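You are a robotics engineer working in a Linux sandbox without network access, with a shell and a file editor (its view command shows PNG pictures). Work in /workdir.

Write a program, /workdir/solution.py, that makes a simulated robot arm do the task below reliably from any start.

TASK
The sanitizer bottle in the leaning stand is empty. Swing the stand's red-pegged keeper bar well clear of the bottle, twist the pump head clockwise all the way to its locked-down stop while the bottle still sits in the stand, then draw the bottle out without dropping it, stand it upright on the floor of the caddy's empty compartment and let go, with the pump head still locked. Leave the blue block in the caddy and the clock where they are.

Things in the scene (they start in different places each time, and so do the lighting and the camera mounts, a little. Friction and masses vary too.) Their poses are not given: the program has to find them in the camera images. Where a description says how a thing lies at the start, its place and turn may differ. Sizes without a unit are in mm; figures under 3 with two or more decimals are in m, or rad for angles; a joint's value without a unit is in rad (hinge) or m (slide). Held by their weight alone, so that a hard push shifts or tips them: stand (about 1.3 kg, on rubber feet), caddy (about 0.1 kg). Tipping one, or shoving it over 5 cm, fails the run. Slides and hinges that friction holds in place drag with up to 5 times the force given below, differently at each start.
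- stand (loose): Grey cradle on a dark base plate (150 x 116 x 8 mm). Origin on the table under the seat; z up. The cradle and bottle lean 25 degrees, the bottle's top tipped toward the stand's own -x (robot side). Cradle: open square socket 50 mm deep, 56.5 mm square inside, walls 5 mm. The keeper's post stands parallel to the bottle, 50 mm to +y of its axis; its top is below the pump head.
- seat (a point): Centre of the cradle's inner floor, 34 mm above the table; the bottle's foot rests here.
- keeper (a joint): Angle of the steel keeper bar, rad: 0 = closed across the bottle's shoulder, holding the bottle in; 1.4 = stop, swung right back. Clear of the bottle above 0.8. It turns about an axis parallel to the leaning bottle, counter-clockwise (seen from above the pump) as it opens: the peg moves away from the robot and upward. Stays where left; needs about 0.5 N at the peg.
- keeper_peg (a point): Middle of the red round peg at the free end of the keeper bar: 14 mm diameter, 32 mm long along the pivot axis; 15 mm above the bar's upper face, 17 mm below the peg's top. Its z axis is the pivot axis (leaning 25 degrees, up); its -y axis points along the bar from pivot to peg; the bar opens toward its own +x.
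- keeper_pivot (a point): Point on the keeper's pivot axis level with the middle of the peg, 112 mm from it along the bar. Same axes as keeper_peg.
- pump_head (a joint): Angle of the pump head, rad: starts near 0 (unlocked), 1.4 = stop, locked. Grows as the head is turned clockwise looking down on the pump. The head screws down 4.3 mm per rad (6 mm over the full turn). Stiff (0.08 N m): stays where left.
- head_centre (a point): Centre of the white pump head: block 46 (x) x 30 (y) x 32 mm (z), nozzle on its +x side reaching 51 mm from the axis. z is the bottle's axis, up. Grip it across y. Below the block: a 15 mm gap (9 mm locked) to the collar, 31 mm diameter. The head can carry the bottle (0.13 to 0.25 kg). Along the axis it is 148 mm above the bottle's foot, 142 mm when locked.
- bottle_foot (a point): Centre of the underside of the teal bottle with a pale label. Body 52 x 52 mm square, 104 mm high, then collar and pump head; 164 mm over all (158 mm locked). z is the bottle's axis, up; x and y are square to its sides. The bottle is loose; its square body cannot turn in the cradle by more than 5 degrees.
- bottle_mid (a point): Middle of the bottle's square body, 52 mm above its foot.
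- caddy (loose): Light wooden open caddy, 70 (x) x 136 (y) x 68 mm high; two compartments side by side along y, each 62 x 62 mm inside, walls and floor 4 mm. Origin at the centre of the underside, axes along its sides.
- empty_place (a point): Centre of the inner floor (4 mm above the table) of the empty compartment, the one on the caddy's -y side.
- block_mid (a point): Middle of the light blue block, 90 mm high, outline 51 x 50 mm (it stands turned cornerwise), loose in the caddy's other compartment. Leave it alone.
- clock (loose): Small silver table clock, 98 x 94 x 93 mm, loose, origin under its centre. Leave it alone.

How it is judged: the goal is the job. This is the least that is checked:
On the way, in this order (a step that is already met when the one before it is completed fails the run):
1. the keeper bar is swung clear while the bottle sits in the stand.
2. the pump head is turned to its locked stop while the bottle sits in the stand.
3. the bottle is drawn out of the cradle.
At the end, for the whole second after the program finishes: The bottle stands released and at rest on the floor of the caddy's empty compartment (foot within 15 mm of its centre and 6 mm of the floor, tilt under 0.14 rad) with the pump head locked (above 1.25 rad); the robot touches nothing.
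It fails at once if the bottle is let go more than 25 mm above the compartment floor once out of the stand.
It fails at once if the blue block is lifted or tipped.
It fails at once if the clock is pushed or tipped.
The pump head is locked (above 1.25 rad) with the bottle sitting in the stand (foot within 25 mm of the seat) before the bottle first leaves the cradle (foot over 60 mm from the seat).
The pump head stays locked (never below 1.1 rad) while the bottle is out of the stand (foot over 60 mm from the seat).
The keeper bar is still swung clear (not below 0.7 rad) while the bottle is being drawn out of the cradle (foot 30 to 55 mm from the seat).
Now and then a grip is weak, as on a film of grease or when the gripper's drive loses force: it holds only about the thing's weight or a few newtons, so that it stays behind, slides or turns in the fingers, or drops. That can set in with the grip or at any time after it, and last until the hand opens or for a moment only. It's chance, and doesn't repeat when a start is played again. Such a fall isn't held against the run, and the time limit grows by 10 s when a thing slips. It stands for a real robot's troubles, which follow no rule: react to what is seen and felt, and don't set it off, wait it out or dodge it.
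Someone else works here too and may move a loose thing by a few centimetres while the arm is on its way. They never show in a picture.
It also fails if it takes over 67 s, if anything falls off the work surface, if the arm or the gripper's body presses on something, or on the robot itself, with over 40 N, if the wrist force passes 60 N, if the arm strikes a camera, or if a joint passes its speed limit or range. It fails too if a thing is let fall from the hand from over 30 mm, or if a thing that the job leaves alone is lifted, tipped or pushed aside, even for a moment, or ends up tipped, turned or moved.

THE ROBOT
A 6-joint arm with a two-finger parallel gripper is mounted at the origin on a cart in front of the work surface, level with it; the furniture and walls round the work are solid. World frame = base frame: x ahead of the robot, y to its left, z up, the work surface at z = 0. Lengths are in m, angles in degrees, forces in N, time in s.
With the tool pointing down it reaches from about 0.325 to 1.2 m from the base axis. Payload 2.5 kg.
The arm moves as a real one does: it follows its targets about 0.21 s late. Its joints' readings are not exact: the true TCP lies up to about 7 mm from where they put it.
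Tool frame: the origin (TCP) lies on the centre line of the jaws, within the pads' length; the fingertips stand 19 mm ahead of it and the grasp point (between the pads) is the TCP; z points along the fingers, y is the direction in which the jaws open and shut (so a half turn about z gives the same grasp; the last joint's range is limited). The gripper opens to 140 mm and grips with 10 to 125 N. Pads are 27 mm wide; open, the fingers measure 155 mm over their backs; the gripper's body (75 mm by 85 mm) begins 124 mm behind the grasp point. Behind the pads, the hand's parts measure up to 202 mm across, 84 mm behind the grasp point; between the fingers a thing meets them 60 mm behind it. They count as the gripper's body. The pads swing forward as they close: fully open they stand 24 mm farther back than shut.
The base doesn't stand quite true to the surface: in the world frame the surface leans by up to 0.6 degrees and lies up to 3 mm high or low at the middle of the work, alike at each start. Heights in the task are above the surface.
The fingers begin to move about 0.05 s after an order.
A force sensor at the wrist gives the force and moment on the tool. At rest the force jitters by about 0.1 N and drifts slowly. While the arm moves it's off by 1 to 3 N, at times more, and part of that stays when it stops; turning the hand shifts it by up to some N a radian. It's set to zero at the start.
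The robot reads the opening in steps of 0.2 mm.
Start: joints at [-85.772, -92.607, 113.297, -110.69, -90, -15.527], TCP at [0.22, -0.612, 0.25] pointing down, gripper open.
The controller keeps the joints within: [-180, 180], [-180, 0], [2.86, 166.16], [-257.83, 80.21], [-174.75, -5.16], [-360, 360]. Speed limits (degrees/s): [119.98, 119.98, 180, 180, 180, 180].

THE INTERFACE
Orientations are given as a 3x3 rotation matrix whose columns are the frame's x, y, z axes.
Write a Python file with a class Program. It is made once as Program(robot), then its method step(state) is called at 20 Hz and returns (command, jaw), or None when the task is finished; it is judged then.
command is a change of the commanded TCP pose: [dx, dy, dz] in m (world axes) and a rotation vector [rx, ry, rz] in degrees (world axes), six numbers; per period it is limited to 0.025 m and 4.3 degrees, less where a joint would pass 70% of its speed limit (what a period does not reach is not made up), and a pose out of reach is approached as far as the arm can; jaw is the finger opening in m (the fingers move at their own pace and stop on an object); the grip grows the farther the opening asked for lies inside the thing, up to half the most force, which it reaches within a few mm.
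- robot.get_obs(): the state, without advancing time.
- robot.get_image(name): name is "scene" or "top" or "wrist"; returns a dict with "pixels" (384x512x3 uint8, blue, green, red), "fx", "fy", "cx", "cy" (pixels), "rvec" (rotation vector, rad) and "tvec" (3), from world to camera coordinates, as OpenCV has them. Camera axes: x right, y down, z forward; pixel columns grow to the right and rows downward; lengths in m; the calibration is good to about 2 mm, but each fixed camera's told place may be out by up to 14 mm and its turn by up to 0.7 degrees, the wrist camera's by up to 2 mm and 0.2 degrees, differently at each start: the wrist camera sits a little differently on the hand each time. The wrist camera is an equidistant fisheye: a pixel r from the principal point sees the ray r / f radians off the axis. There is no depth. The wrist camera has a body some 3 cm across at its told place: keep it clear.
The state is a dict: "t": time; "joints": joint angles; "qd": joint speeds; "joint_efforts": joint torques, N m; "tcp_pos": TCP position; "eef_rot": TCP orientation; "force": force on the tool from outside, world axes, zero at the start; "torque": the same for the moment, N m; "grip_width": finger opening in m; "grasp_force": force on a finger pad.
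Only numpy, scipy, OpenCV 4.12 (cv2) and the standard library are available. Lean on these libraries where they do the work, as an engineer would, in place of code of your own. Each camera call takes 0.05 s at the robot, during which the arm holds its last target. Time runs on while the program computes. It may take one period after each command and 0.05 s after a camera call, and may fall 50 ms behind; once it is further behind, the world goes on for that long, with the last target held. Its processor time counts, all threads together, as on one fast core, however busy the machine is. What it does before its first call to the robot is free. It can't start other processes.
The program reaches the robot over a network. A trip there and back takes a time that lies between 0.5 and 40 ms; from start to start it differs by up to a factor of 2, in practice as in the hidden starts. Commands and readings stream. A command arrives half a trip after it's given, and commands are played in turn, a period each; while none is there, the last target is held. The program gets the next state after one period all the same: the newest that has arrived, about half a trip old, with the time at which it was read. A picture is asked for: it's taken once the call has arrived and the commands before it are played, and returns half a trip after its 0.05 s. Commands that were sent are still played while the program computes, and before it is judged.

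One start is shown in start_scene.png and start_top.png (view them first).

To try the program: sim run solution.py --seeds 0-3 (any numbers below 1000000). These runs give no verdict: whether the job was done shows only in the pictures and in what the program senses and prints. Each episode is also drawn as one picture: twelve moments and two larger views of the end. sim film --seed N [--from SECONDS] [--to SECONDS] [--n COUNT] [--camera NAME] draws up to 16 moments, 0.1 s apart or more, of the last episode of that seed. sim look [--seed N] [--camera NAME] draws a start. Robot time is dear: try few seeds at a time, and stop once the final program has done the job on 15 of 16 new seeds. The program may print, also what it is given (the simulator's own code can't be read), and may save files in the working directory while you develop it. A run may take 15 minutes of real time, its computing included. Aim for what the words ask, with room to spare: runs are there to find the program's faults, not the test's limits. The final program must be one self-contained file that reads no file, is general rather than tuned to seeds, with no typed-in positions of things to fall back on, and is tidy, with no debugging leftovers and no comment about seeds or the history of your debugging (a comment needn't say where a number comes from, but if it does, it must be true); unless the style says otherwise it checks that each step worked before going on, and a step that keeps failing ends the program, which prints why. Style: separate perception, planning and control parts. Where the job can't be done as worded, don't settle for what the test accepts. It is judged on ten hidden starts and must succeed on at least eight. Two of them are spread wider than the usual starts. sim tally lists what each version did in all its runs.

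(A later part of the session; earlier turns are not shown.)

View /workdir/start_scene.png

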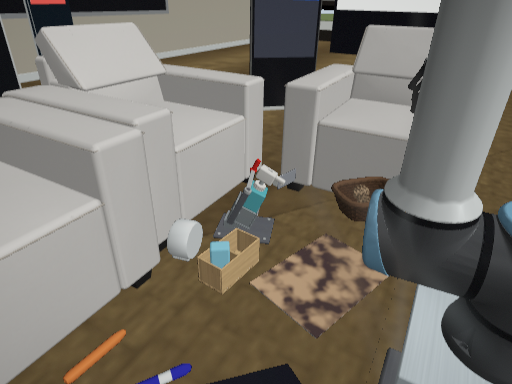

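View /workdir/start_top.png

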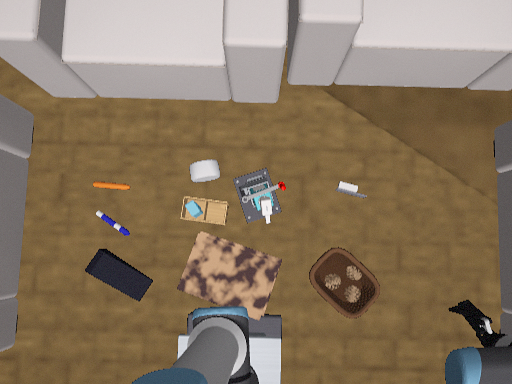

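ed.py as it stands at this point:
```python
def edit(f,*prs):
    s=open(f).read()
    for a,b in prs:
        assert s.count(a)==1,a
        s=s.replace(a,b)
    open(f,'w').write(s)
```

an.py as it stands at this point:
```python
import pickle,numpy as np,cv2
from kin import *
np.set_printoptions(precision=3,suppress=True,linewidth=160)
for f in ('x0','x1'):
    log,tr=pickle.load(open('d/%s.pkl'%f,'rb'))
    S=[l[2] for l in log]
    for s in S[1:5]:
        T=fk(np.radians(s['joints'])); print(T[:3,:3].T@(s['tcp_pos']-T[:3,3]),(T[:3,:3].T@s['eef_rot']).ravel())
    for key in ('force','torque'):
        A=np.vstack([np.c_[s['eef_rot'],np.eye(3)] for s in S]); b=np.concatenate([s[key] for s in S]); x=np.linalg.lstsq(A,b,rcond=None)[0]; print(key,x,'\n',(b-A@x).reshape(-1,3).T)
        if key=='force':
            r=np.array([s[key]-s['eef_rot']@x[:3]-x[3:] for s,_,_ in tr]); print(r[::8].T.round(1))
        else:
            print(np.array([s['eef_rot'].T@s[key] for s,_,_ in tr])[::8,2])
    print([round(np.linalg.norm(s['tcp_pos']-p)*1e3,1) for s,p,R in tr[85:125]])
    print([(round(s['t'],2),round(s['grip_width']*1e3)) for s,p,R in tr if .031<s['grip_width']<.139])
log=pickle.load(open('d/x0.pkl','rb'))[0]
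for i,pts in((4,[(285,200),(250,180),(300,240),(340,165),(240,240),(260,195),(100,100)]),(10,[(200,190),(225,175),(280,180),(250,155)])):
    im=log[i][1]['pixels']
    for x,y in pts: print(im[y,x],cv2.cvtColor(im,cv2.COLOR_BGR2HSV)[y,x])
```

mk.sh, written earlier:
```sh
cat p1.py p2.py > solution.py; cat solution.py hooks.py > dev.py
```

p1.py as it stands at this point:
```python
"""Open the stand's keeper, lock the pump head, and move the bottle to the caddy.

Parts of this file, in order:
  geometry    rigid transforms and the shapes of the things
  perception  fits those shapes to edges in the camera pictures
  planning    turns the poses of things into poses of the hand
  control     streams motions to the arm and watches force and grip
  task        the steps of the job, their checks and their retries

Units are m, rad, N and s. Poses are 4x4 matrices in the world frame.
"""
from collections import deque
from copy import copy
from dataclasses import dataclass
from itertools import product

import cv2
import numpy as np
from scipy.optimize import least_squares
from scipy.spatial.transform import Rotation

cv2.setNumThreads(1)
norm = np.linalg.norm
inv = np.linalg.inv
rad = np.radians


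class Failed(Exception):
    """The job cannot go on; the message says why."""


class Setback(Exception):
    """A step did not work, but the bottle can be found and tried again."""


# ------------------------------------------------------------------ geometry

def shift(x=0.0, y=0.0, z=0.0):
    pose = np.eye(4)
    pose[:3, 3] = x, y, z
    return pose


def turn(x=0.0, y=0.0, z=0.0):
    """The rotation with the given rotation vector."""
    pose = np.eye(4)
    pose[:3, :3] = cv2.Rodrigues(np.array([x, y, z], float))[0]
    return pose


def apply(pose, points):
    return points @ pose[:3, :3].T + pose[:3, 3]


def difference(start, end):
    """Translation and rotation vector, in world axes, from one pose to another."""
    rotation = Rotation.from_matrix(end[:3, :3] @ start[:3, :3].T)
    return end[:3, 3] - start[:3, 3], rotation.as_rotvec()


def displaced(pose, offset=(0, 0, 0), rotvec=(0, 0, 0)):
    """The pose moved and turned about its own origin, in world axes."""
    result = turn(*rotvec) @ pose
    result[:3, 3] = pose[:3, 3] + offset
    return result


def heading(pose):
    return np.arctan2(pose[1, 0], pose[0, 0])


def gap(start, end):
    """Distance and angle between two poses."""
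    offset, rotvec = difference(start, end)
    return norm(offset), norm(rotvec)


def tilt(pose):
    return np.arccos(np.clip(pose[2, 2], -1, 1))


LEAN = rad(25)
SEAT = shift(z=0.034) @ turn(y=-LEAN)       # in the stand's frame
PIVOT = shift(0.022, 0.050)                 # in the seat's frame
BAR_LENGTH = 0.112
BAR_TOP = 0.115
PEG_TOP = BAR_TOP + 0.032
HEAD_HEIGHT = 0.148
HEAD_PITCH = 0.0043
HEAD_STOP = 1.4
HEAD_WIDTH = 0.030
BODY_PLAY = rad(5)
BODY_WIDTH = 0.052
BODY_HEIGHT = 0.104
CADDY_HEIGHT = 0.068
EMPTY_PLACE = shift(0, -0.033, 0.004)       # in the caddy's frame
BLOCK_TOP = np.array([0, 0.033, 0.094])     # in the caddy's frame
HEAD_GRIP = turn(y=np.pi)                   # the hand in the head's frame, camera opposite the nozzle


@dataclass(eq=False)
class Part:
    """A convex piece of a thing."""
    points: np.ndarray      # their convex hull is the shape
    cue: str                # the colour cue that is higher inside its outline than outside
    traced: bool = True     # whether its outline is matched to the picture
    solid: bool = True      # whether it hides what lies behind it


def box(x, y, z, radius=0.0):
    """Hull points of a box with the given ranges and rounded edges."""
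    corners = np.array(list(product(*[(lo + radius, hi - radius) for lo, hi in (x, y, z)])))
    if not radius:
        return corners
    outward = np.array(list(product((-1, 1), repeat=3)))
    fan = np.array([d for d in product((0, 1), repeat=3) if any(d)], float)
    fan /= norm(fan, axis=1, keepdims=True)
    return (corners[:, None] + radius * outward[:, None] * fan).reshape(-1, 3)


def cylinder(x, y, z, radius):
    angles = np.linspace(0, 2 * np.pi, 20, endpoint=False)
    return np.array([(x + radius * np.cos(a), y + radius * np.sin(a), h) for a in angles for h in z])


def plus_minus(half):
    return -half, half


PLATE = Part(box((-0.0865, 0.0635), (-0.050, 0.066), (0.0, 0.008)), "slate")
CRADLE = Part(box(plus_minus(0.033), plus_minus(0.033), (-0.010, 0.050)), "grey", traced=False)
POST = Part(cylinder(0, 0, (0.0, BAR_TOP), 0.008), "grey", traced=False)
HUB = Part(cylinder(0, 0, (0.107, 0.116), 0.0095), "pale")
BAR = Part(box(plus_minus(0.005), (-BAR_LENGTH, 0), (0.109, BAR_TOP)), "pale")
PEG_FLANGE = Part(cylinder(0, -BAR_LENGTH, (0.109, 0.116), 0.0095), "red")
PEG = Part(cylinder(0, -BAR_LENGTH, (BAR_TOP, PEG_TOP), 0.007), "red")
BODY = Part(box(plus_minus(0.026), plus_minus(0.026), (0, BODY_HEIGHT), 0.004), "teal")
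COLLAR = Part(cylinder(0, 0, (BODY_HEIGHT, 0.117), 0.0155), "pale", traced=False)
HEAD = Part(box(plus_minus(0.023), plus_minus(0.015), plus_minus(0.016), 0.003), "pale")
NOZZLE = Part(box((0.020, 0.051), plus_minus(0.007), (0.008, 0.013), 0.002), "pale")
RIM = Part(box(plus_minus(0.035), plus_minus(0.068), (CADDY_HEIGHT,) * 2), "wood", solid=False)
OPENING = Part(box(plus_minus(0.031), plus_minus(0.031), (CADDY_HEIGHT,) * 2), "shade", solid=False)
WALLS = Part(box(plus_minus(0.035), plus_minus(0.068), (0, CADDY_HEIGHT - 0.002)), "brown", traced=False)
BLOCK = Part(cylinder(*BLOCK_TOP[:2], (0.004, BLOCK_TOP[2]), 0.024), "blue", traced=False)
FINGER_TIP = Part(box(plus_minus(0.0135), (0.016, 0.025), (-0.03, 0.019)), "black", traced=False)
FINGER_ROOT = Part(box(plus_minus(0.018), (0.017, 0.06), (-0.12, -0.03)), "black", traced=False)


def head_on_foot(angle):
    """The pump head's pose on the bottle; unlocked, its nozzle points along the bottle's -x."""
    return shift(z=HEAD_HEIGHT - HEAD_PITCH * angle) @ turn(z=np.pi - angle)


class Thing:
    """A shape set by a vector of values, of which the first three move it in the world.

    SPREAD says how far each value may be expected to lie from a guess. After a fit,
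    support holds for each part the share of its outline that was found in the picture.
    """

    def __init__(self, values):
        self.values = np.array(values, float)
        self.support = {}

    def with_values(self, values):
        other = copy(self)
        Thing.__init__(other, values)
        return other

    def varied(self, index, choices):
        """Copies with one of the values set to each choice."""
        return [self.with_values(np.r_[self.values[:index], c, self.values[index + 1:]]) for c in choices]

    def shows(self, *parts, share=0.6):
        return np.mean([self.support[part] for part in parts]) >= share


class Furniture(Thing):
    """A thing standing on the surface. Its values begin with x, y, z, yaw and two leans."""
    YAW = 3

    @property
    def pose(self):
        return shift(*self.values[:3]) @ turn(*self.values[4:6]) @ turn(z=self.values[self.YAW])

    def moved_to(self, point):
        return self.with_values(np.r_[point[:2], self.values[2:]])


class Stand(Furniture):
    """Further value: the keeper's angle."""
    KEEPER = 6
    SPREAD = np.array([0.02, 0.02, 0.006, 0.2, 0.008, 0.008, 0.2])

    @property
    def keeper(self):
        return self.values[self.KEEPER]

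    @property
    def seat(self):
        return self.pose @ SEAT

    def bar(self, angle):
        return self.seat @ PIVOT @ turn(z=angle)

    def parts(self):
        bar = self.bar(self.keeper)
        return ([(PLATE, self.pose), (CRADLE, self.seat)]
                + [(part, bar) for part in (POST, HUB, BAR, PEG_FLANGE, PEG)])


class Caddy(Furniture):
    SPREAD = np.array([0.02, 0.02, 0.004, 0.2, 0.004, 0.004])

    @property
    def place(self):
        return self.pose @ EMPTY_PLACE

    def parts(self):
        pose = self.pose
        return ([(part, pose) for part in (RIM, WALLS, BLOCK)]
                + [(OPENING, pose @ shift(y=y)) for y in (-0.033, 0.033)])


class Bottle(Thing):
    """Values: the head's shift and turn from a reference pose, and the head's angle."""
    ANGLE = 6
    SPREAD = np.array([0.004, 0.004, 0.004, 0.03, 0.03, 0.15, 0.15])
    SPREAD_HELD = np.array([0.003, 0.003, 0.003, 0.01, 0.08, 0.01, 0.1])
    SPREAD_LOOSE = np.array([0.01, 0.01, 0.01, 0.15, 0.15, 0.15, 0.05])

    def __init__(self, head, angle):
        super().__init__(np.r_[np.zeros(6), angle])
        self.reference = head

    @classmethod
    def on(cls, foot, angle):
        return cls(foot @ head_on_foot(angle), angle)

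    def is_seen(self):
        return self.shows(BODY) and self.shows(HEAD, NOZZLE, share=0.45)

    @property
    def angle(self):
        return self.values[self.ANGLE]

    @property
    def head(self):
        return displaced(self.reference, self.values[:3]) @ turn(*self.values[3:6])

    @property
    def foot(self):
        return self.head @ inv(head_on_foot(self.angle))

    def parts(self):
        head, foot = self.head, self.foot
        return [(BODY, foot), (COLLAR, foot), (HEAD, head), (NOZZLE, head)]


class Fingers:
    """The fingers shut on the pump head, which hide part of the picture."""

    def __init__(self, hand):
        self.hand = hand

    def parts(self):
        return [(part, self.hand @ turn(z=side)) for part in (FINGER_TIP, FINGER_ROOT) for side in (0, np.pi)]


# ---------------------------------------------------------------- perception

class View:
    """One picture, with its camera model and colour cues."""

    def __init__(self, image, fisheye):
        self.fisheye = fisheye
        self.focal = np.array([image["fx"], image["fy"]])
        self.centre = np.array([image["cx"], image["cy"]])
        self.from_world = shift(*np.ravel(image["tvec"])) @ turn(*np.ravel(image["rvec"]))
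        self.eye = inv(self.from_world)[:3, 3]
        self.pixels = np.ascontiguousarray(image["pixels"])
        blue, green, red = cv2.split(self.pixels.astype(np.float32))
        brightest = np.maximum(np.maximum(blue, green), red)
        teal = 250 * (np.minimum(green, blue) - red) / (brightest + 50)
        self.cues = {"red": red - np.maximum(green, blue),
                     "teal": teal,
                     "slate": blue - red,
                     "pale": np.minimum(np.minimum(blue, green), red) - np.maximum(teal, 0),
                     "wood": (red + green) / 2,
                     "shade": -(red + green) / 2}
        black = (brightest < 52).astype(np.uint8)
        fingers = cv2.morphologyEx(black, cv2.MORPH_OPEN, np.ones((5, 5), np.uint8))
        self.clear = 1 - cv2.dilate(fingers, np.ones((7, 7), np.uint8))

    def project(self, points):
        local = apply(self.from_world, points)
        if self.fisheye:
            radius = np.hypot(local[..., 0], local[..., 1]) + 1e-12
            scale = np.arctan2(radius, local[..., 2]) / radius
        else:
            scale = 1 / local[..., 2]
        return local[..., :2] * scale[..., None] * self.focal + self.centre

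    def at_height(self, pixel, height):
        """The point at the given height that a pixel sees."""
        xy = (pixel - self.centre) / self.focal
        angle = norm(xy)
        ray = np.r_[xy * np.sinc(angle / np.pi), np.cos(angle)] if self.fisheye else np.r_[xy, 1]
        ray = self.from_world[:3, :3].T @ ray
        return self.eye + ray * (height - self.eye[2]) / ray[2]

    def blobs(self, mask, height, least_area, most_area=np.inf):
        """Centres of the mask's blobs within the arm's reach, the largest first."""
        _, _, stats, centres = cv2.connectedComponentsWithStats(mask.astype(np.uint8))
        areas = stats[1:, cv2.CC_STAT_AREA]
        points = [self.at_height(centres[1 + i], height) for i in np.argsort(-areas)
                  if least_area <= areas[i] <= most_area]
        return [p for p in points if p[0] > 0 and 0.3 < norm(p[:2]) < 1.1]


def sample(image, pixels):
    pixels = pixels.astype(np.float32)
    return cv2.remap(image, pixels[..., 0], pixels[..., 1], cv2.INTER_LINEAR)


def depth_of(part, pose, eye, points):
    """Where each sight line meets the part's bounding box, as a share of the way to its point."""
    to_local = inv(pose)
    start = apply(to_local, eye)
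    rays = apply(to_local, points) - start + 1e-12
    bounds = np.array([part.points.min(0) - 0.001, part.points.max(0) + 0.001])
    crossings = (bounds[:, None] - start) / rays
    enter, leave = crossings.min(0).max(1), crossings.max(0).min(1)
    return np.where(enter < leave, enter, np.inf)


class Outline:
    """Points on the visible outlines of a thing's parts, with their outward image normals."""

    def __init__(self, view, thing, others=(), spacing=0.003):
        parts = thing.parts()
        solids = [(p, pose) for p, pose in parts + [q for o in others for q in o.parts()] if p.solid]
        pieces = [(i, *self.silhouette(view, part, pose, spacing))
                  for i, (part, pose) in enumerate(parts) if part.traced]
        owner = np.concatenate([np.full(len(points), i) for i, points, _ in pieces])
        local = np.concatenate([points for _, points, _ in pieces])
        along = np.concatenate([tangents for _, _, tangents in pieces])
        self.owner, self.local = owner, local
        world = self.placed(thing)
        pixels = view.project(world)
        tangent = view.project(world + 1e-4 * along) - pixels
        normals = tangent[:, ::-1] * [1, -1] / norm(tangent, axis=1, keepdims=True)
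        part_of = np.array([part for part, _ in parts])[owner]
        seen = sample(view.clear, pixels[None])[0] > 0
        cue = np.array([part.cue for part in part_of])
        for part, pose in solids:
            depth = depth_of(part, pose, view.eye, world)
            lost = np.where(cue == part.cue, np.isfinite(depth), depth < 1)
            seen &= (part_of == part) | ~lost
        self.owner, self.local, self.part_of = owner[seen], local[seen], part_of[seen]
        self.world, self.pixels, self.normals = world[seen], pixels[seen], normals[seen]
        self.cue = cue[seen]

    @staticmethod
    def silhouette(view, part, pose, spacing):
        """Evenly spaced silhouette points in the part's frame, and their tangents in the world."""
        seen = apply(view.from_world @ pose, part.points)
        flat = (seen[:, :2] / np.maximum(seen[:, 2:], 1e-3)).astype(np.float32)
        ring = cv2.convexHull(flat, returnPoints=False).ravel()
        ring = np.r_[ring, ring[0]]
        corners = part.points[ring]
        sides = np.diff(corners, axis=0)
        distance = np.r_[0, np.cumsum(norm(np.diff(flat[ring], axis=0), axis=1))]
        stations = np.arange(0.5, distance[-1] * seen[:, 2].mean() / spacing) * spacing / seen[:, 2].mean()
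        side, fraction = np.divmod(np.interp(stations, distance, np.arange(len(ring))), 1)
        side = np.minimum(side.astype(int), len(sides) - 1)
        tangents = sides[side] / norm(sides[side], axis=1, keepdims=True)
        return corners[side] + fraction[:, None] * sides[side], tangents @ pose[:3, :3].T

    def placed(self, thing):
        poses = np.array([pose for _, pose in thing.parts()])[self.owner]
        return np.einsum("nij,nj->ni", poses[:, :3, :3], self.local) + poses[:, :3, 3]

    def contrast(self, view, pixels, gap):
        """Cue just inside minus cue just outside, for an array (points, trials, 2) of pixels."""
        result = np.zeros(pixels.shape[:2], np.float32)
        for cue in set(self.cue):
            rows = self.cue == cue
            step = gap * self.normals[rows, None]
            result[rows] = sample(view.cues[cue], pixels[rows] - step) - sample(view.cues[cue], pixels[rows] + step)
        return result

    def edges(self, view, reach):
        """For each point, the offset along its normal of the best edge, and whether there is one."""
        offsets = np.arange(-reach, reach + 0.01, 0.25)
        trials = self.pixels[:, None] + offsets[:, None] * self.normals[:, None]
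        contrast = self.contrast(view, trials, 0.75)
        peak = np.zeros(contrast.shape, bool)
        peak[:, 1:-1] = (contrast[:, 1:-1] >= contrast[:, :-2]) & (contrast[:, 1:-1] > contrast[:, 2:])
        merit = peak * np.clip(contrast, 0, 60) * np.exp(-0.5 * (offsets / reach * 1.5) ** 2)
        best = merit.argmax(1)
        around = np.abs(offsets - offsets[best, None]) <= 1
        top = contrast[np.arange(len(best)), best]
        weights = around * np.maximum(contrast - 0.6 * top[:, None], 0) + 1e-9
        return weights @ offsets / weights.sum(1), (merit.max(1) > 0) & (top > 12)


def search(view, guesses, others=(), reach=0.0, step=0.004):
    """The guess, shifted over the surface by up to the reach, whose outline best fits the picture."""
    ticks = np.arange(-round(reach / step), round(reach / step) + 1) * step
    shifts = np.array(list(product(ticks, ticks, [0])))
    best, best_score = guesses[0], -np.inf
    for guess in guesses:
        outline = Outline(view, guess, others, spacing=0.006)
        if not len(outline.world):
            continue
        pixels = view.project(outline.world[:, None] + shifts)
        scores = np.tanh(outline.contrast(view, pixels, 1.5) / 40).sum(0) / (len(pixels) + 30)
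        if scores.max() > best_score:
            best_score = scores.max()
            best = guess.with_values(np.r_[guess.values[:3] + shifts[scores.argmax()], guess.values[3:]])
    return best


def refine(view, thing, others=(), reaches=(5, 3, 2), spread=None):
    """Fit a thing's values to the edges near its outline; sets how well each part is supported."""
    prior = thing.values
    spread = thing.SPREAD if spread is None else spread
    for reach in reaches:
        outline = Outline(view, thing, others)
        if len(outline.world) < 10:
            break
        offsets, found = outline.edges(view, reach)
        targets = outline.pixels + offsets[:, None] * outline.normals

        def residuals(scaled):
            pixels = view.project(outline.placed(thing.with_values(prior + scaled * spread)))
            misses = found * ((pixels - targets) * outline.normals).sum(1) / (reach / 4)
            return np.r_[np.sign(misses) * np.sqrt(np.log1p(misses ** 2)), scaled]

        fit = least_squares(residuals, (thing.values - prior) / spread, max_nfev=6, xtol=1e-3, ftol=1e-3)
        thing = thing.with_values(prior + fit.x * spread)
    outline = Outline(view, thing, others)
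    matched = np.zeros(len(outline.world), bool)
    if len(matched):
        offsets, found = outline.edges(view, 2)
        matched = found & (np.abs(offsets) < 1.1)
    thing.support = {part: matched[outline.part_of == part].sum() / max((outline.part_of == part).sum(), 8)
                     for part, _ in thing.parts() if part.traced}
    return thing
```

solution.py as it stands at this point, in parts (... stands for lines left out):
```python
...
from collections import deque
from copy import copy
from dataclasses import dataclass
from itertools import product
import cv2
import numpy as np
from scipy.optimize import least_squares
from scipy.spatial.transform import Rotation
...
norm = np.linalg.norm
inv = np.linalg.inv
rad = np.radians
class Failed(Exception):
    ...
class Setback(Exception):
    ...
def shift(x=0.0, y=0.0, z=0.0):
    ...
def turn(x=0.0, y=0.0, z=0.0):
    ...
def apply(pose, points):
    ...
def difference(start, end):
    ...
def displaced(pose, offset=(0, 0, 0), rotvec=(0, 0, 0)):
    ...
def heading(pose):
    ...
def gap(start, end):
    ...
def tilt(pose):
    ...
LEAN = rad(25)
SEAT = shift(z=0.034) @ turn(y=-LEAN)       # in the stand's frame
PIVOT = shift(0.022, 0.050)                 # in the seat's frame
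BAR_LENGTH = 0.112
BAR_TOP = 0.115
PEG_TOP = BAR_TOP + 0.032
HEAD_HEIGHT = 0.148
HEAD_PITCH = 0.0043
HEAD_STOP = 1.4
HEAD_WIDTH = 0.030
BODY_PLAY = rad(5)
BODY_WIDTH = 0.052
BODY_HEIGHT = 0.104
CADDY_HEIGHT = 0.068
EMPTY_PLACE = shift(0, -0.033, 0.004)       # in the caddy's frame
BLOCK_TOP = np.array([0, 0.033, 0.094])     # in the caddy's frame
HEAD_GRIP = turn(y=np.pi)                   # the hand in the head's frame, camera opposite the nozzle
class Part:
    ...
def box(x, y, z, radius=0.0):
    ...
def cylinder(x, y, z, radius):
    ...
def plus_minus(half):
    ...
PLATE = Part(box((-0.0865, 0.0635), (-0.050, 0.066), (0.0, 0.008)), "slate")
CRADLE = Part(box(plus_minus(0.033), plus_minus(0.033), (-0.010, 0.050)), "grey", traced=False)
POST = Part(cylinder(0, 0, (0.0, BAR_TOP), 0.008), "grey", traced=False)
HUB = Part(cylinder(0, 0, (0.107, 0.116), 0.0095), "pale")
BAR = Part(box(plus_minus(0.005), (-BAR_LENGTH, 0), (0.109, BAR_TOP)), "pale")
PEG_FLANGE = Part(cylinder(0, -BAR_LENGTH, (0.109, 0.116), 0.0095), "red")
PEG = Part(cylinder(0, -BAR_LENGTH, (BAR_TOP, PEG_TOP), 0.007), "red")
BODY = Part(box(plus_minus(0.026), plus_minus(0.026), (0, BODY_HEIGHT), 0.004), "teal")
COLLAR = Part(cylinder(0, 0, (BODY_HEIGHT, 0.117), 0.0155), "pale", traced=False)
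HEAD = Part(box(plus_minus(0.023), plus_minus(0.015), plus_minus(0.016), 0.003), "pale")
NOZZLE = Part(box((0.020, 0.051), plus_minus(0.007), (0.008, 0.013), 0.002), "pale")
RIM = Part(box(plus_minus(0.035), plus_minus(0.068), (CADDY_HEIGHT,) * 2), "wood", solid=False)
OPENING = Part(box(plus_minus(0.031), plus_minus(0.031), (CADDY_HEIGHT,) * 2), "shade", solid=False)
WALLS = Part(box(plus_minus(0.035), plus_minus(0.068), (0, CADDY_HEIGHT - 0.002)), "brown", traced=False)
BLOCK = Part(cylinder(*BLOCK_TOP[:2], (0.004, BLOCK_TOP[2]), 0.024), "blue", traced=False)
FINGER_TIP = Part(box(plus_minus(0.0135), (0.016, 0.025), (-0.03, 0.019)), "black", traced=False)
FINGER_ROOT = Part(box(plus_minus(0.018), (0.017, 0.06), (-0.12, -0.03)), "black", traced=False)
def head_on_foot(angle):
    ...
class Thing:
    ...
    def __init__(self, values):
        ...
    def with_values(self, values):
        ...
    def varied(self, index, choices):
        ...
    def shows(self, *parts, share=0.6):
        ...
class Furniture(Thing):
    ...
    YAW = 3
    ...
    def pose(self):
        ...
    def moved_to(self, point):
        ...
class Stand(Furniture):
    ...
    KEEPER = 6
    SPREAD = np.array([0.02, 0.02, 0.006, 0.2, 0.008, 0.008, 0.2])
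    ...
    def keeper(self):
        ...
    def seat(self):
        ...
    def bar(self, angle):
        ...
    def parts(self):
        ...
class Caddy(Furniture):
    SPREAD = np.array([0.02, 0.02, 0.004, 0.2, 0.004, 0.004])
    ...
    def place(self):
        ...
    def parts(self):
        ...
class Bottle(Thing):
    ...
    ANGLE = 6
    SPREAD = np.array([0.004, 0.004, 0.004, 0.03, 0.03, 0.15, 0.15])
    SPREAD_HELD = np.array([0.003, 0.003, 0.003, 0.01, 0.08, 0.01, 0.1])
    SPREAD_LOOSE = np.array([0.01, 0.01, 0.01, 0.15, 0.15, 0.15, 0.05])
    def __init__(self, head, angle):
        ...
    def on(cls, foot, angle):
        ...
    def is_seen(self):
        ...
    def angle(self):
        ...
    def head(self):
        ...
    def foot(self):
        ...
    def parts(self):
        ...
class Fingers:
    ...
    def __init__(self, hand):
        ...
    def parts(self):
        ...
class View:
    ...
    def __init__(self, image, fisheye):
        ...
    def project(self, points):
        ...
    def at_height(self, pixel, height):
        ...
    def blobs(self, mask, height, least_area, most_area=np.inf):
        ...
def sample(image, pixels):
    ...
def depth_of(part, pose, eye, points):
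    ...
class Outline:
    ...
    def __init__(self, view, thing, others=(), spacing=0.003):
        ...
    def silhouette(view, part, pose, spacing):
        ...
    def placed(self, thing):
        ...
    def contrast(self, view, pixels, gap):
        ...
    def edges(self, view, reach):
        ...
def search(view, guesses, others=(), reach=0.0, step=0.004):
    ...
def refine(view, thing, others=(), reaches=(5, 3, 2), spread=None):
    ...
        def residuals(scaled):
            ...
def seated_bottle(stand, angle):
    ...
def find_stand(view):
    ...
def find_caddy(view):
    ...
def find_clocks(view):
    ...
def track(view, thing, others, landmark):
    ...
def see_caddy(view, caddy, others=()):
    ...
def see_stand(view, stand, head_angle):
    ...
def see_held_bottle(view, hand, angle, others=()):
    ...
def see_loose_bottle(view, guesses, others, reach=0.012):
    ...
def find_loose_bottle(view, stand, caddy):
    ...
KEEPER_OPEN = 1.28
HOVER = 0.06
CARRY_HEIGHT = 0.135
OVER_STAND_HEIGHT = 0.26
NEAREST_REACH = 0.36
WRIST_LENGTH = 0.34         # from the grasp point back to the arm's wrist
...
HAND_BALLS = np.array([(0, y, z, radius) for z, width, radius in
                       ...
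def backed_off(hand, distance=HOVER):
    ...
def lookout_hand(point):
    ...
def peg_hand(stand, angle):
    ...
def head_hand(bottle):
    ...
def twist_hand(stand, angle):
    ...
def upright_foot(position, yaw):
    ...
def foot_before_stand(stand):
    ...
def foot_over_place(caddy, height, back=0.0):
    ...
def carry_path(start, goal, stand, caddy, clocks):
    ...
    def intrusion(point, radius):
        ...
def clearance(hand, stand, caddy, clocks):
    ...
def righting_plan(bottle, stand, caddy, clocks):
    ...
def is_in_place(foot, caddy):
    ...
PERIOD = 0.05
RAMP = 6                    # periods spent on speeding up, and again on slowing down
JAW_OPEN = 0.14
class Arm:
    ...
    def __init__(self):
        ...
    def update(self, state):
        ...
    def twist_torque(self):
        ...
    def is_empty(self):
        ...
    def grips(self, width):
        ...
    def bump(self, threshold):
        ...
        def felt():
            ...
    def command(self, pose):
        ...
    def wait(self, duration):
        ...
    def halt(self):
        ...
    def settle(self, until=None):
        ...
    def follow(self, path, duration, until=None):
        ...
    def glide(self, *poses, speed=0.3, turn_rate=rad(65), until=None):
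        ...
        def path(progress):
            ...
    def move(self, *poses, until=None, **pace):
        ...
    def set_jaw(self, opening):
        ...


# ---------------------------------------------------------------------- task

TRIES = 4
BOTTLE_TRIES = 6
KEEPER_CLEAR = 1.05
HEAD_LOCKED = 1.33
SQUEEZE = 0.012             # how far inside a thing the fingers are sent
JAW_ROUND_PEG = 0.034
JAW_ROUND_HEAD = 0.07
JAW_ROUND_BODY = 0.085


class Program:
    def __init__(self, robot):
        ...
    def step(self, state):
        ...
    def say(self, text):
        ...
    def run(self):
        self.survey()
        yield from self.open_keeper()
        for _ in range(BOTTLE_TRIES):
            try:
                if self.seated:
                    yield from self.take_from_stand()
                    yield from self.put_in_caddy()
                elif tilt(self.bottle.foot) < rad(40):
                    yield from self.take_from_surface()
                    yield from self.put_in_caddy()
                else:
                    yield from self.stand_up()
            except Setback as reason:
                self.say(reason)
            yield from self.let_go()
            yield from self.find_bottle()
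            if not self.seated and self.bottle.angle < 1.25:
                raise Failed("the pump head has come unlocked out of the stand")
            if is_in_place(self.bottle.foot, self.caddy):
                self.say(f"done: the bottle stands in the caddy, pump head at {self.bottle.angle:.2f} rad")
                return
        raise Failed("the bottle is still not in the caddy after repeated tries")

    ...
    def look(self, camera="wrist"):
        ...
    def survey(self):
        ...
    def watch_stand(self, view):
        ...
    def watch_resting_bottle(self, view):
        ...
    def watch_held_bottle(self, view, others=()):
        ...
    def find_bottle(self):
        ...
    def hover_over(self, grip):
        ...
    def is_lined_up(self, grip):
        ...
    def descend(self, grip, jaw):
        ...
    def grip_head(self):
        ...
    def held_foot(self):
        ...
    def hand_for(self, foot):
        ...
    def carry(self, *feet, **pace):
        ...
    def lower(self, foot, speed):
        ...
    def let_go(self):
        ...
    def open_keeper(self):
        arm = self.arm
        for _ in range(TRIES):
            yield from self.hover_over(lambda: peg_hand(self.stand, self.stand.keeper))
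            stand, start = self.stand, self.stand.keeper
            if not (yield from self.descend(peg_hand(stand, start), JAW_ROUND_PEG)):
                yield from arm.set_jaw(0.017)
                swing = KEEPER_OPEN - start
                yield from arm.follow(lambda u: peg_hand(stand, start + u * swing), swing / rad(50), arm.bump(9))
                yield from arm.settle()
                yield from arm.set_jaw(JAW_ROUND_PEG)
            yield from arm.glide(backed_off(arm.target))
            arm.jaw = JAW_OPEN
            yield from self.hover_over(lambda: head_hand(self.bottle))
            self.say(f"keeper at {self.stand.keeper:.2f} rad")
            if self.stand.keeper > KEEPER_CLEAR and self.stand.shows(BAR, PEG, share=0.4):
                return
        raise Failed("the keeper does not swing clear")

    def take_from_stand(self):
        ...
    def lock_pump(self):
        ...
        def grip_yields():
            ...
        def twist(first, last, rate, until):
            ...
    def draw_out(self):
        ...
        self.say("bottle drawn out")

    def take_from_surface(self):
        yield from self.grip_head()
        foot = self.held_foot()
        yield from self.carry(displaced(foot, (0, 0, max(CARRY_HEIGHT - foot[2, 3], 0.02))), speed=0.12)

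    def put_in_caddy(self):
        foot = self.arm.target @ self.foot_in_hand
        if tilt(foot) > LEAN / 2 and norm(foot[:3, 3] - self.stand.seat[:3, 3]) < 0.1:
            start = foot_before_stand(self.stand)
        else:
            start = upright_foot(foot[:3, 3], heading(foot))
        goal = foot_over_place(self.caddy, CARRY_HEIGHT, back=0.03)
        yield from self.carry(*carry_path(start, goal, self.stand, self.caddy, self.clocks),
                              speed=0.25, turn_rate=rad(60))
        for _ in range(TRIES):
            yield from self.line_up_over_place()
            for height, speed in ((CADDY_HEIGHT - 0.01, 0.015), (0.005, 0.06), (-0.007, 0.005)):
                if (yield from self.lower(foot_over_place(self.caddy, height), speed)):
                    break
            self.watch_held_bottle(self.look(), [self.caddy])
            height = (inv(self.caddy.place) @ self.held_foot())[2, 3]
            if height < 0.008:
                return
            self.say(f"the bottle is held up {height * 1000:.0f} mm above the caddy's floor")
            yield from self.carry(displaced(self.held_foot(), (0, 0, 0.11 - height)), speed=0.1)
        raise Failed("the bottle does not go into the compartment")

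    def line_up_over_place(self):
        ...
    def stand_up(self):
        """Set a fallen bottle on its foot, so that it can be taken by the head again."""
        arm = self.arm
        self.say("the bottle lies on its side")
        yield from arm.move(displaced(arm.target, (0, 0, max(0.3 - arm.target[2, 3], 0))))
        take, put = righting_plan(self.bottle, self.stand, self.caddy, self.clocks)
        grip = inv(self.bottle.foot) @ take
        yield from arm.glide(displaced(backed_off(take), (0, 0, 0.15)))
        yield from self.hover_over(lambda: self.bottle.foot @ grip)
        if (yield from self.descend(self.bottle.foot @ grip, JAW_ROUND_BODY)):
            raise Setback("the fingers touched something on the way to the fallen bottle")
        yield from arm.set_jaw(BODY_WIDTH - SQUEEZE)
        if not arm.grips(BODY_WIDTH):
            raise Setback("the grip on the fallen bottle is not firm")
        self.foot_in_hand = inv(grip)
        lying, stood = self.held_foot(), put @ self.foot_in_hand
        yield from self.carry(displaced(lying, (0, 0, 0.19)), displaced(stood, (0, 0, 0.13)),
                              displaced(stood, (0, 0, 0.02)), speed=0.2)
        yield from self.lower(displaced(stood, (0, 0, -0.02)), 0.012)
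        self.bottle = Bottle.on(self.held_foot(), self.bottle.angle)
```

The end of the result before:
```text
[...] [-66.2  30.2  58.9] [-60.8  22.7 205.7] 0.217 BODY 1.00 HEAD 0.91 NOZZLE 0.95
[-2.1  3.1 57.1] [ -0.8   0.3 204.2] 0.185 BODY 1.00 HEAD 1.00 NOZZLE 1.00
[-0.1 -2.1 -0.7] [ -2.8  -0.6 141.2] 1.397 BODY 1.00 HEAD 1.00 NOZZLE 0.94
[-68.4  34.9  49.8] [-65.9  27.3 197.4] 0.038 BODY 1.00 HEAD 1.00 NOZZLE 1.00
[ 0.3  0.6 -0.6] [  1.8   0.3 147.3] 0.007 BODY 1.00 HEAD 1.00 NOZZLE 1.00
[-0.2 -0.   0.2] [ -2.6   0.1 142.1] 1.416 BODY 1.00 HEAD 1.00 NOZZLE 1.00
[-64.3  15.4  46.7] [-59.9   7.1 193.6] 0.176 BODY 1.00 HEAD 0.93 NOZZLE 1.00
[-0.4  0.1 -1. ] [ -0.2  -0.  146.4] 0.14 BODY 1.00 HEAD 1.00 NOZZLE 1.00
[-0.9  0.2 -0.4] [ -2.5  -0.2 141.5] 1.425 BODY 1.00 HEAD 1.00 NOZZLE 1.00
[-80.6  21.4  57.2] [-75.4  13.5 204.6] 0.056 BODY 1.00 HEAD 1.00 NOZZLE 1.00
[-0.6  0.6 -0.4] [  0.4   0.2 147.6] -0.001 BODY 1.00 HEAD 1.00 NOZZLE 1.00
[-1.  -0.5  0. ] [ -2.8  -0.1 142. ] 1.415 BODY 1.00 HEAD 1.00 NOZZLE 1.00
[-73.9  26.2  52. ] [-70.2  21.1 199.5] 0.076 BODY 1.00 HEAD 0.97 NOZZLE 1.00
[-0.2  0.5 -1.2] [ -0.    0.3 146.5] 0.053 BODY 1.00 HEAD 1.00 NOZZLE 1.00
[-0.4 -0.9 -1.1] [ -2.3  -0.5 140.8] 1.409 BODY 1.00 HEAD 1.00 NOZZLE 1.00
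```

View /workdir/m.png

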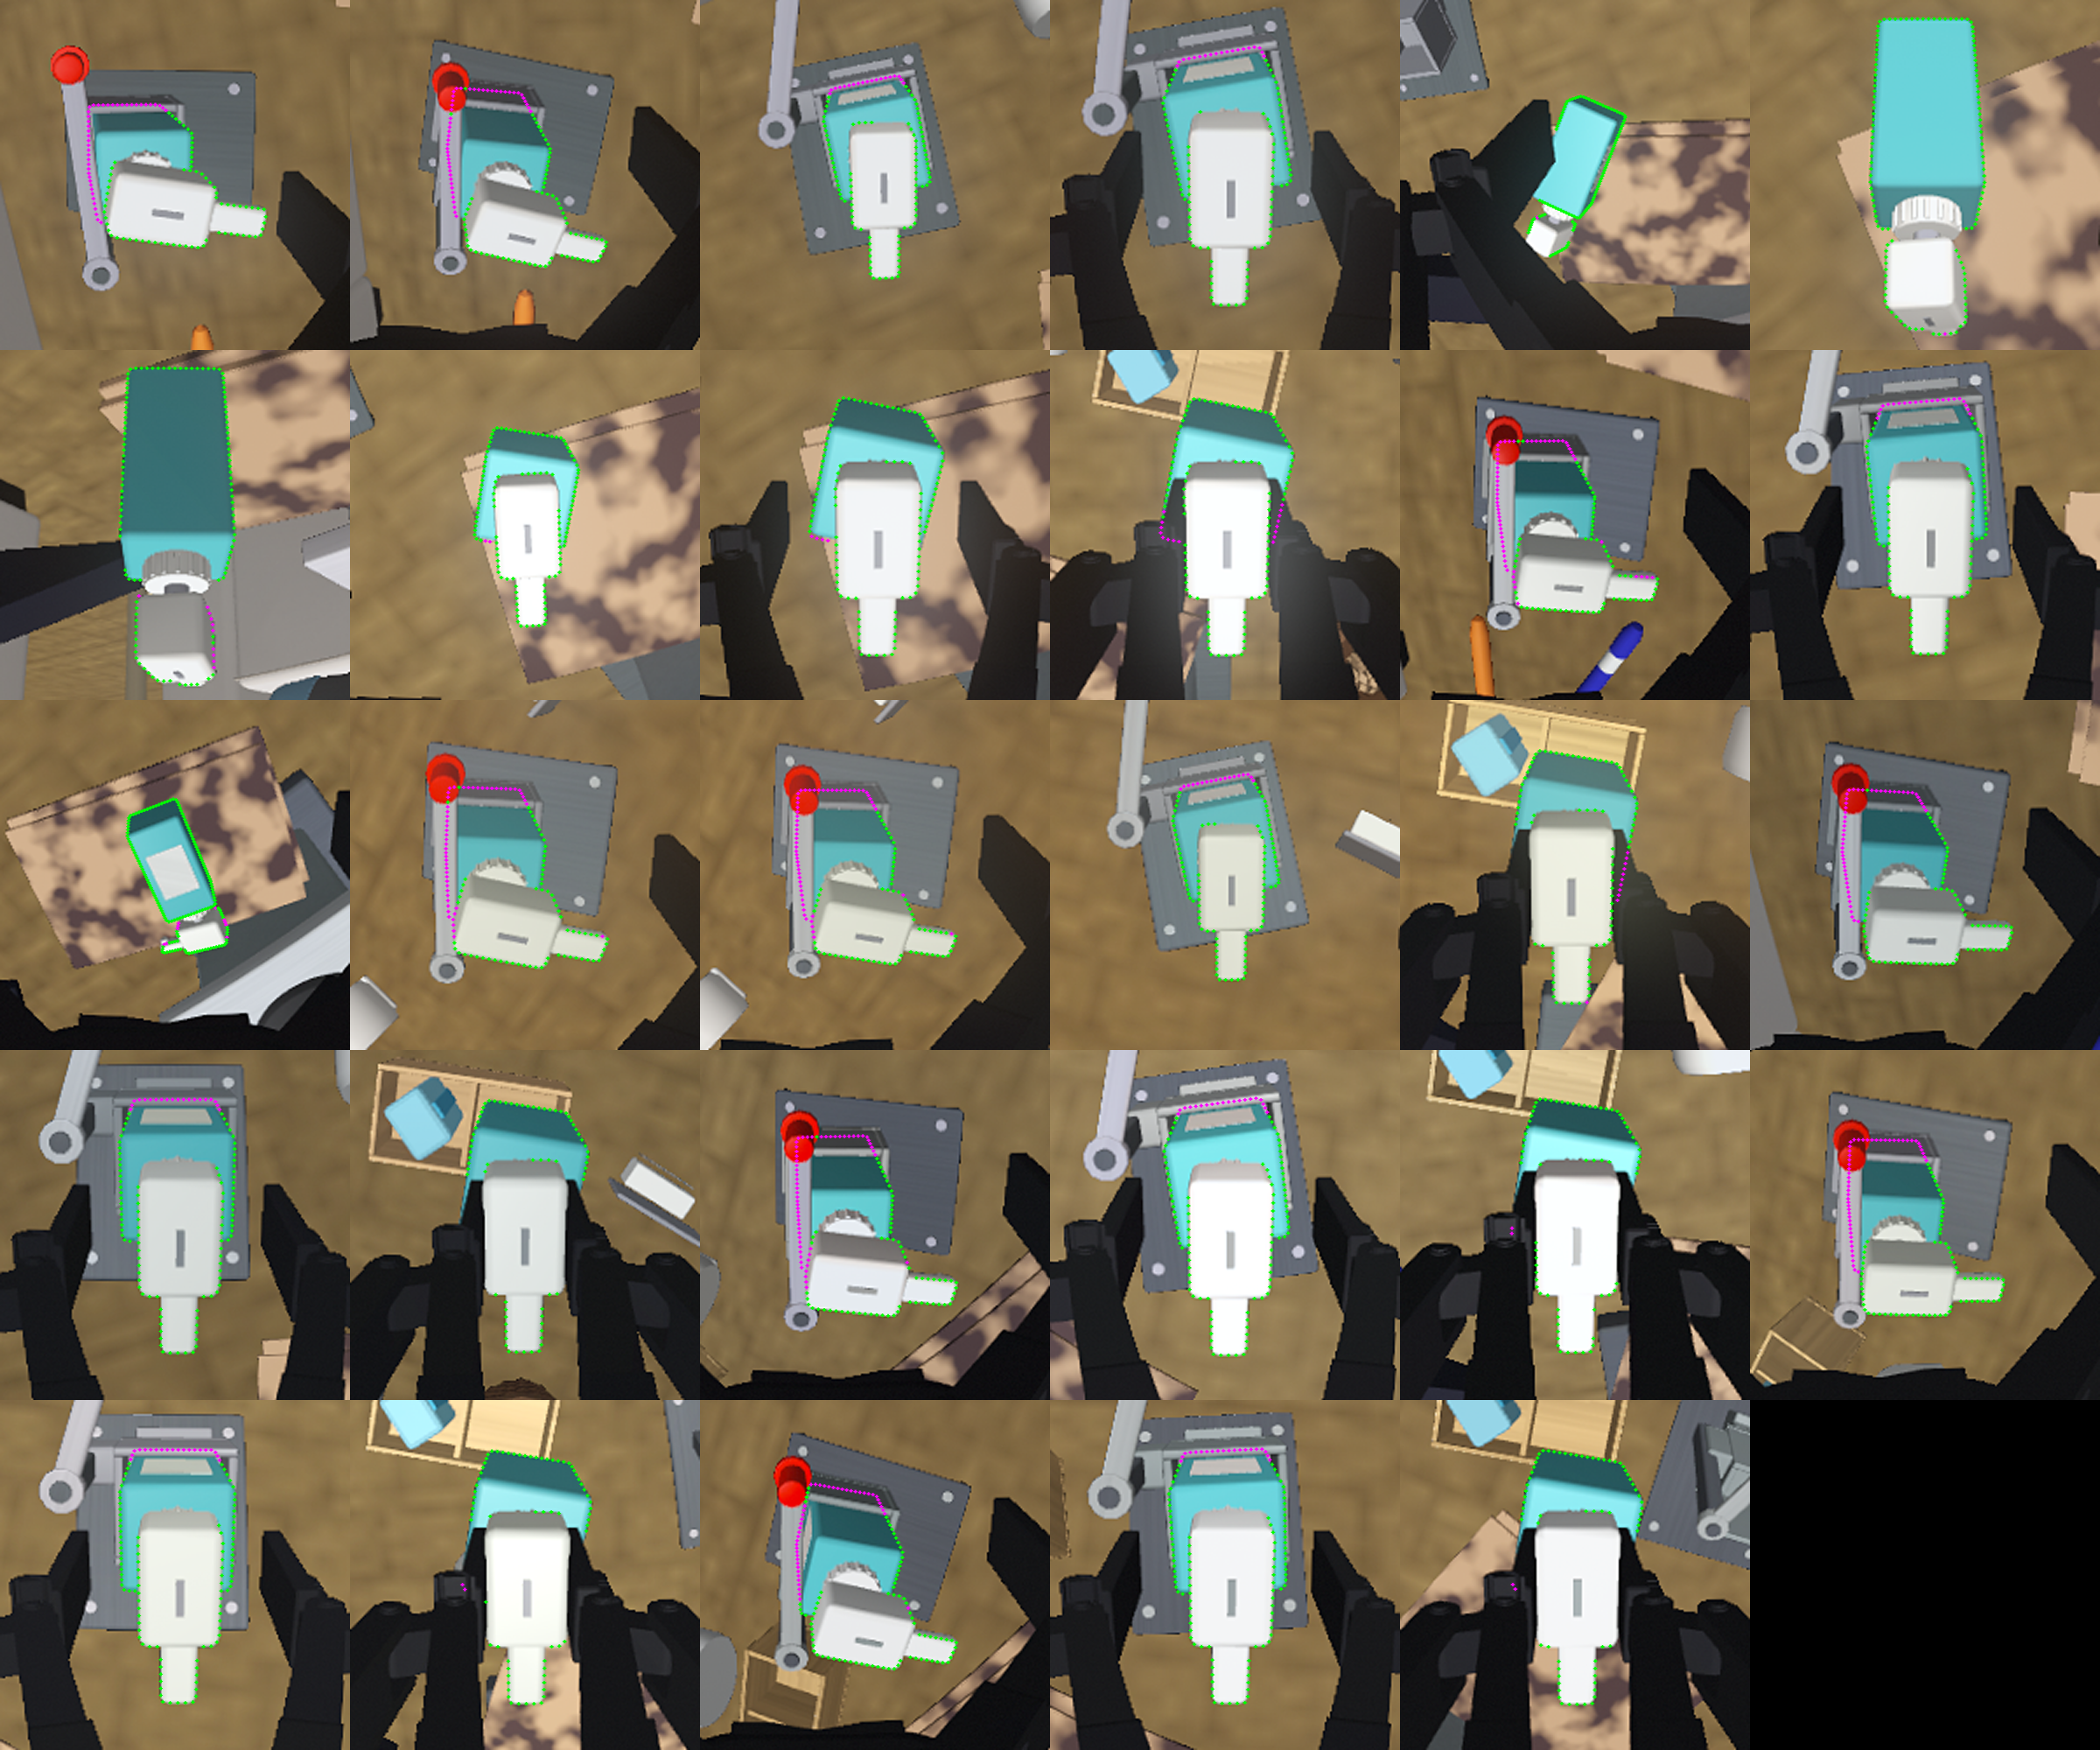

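```bash
cd /workdir; python3 - <<'E'
from ed import edit
edit('p1.py',("(0, BODY_HEIGHT), 0.004)","(0, BODY_HEIGHT), 0.003)"),("plus_minus(0.016), 0.003)","plus_minus(0.016), 0.0035)"),
("(0.020, 0.051), plus_minus(0.007), (0.008, 0.013)","(0.020, 0.050), plus_minus(0.007), (0.009, 0.013)"),
("hides what lies behind it\n","hides what lies behind it\n    least: int = 8          # outline points that must match for it to count as fully seen\n"),
('"slate")\n','"slate", least=60)\n'),('"wood", solid=False','"wood", solid=False, least=50'),
("max((outline.part_of == part).sum(), 8)","max((outline.part_of == part).sum(), part.least)"))
edit('p2.py',('''                    yield from self.take_from_stand()
                    yield from self.put_in_caddy()
''','''                    yield from self.take_from_stand()
                    yield from self.put_in_caddy(foot_before_stand(self.stand))
'''),('''                    yield from self.take_from_surface()
                    yield from self.put_in_caddy()
''','''                    yield from self.take_from_surface()
                    yield from self.put_in_caddy(upright_foot(self.held_foot()[:3, 3], heading(self.held_foot())))
'''),('''            if not self.seated and self.bottle.angle < 1.25:
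                raise Failed("the pump head has come unlocked out of the stand")
            if is_in_place(self.bottle.foot, self.caddy):
''','''            if is_in_place(self.bottle.foot, self.caddy):
                if self.bottle.angle < HEAD_UNLOCKED:
                    raise Failed("the bottle is in the caddy, but its pump head has come unlocked")
'''),("HEAD_LOCKED = 1.33\n","HEAD_LOCKED = 1.33\nHEAD_UNLOCKED = 1.25\n"),
('''    def put_in_caddy(self):
        foot = self.arm.target @ self.foot_in_hand
        if tilt(foot) > LEAN / 2 and norm(foot[:3, 3] - self.stand.seat[:3, 3]) < 0.1:
            start = foot_before_stand(self.stand)
        else:
            start = upright_foot(foot[:3, 3], heading(foot))
''','''    def put_in_caddy(self, start):
        """Carry the bottle from an upright start pose and lower it until it meets the caddy's floor."""
'''),("swing / rad(50)","abs(swing) / rad(50)"),("(0, 0, -0.02)), 0.012)","(0, 0, -0.015)), 0.008)"))
E
sh mk.sh; t(){ (cat dev.py; echo "$2"; cat inj.py) > dev_inj.py; sim run dev_inj.py --seeds $1; }
t 8 "TRIG='pump head at';DELAY=0;DUR=1.2;JAW=.0315;SPOIL=True"
t 9 "TRIG='bottle drawn';DELAY=.1;DUR=.4;JAW=.034;SPOIL=False"
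t 10 "TRIG='bottle drawn';DELAY=2;DUR=.06;JAW=.031;SPOIL=False"
t 11 "TRIG='bottle drawn';DELAY=5.5;DUR=.4;JAW=.034;SPOIL=False"
```

```text
seed 8: ran (43.2 s, 1.31 s of it while the program computed)
  peaks (forces smoothed over 0.04 s; joint_speed as a share of its limit): {'wrist_N': 11.15, 'joint_speed': 0.43}
  printed:
     11.0 s  keeper at 1.27 rad
     19.1 s  pump head at 1.39 rad
     20.9 s  the bottle does not come out with the hand
     27.6 s  pump head at 1.39 rad
     29.4 s  bottle drawn out
     41.8 s  done: the bottle stands in the caddy, pump head at 1.40 rad
    log 67128
seed 8 drawn, picture: /workdir/pics/film_14_8.png
1 run
seed 9: ran (41.66 s, 2.8 s of it while the program computed)
  peaks (forces smoothed over 0.04 s; joint_speed as a share of its limit): {'wrist_N': 16.41, 'joint_speed': 0.57}
  printed:
      9.2 s  keeper at 1.26 rad
     17.6 s  pump head at 1.40 rad
     19.5 s  bottle drawn out
     20.9 s  the bottle has slipped out of the fingers
     25.5 s  the bottle lies on its side
    Traceback (most recent call last):
      File "/workdir/dev_inj.py", line 1140, in step
        try: c=super().step(state)
               ~~~~~~~~~~~~^^^^^^^
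      File "/workdir/dev_inj.py", line 831, in step
        return next(self.script), self.arm.jaw
               ~~~~^^^^^^^^^^^^^
      File "/workdir/dev_inj.py", line 857, in run
        yield from self.find_bottle()
      File "/workdir/dev_inj.py", line 916, in find_bottle
        bottle = find_loose_bottle(view, self.stand, self.caddy)
      File "/workdir/dev_inj.py", line 554, in find_loose_bottle
        bottle = see_loose_bottle(view, guesses, [stand, caddy], reach=0.024)
      File "/workdir/dev_inj.py", line 535, in see_loose_bottle
        bottle = refine(view, search(view, guesses, others, reach), others, (8, 5, 3, 2), Bottle.SPREAD_LOOSE)
                              ~~~~~~^^^^^^^^^^^^^^^^^^^^^^^^^^^^^^
      File "/workdir/dev_inj.py", line 415, in search
        outline = Outline(view, guess, others, spacing=0.006)
      File "/workdir/dev_inj.py", line 355, in __init__
        seen = sample(view.clear, pixels[None])[0] > 0
               ~~~~~~^^^^^^^^^^^^^^^^^^^^^^^^^^
      File "/workdir/dev_inj.py", line 324, in sample
        return cv2.remap(image, pixels[..., 0], pixels[..., 1], cv2.INTER_LINEAR)
               ~~~~~~~~~^^^^^^^^^^^^^^^^^^^^^^^^^^^^^^^^^^^^^^^^^^^^^^^^^^^^^^^^^
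    cv2.error: OpenCV(4.12.0) /io/opencv/modules/imgproc/src/imgwarp.cpp:1703: error: (-215:Assertion failed) !_map1.empty() in function 'remap'
    
    
    log 49915
seed 9 drawn, picture: /workdir/pics/film_15_9.png
1 run
seed 10: stopped at 36.73 s: the arm or the gripper's body pressed on something with over 40 N (36.73 s, 0.79 s of it while the program computed)
  peaks (forces smoothed over 0.04 s; joint_speed as a share of its limit): {'wrist_N': 43.08, 'joint_speed': 0.5}
  printed:
     10.0 s  keeper at 1.28 rad
     17.9 s  pump head at 1.40 rad
     19.8 s  bottle drawn out
     22.8 s  the bottle has slipped out of the fingers
     24.6 s  the bottle lies on its side
seed 10 drawn, picture: /workdir/pics/film_16_10.png
1 run
seed 11: ran (30.97 s, 0.81 s of it while the program computed)
  peaks (forces smoothed over 0.04 s; joint_speed as a share of its limit): {'wrist_N': 6.35, 'joint_speed': 0.58}
  printed:
     11.1 s  keeper at 1.28 rad
     19.1 s  pump head at 1.40 rad
     20.9 s  bottle drawn out
     27.4 s  the bottle has slipped out of the fingers
     29.3 s  done: the bottle stands in the caddy, pump head at 1.40 rad
    log 69856
seed 11 drawn, picture: /workdir/pics/film_17_11.png
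1 run
```

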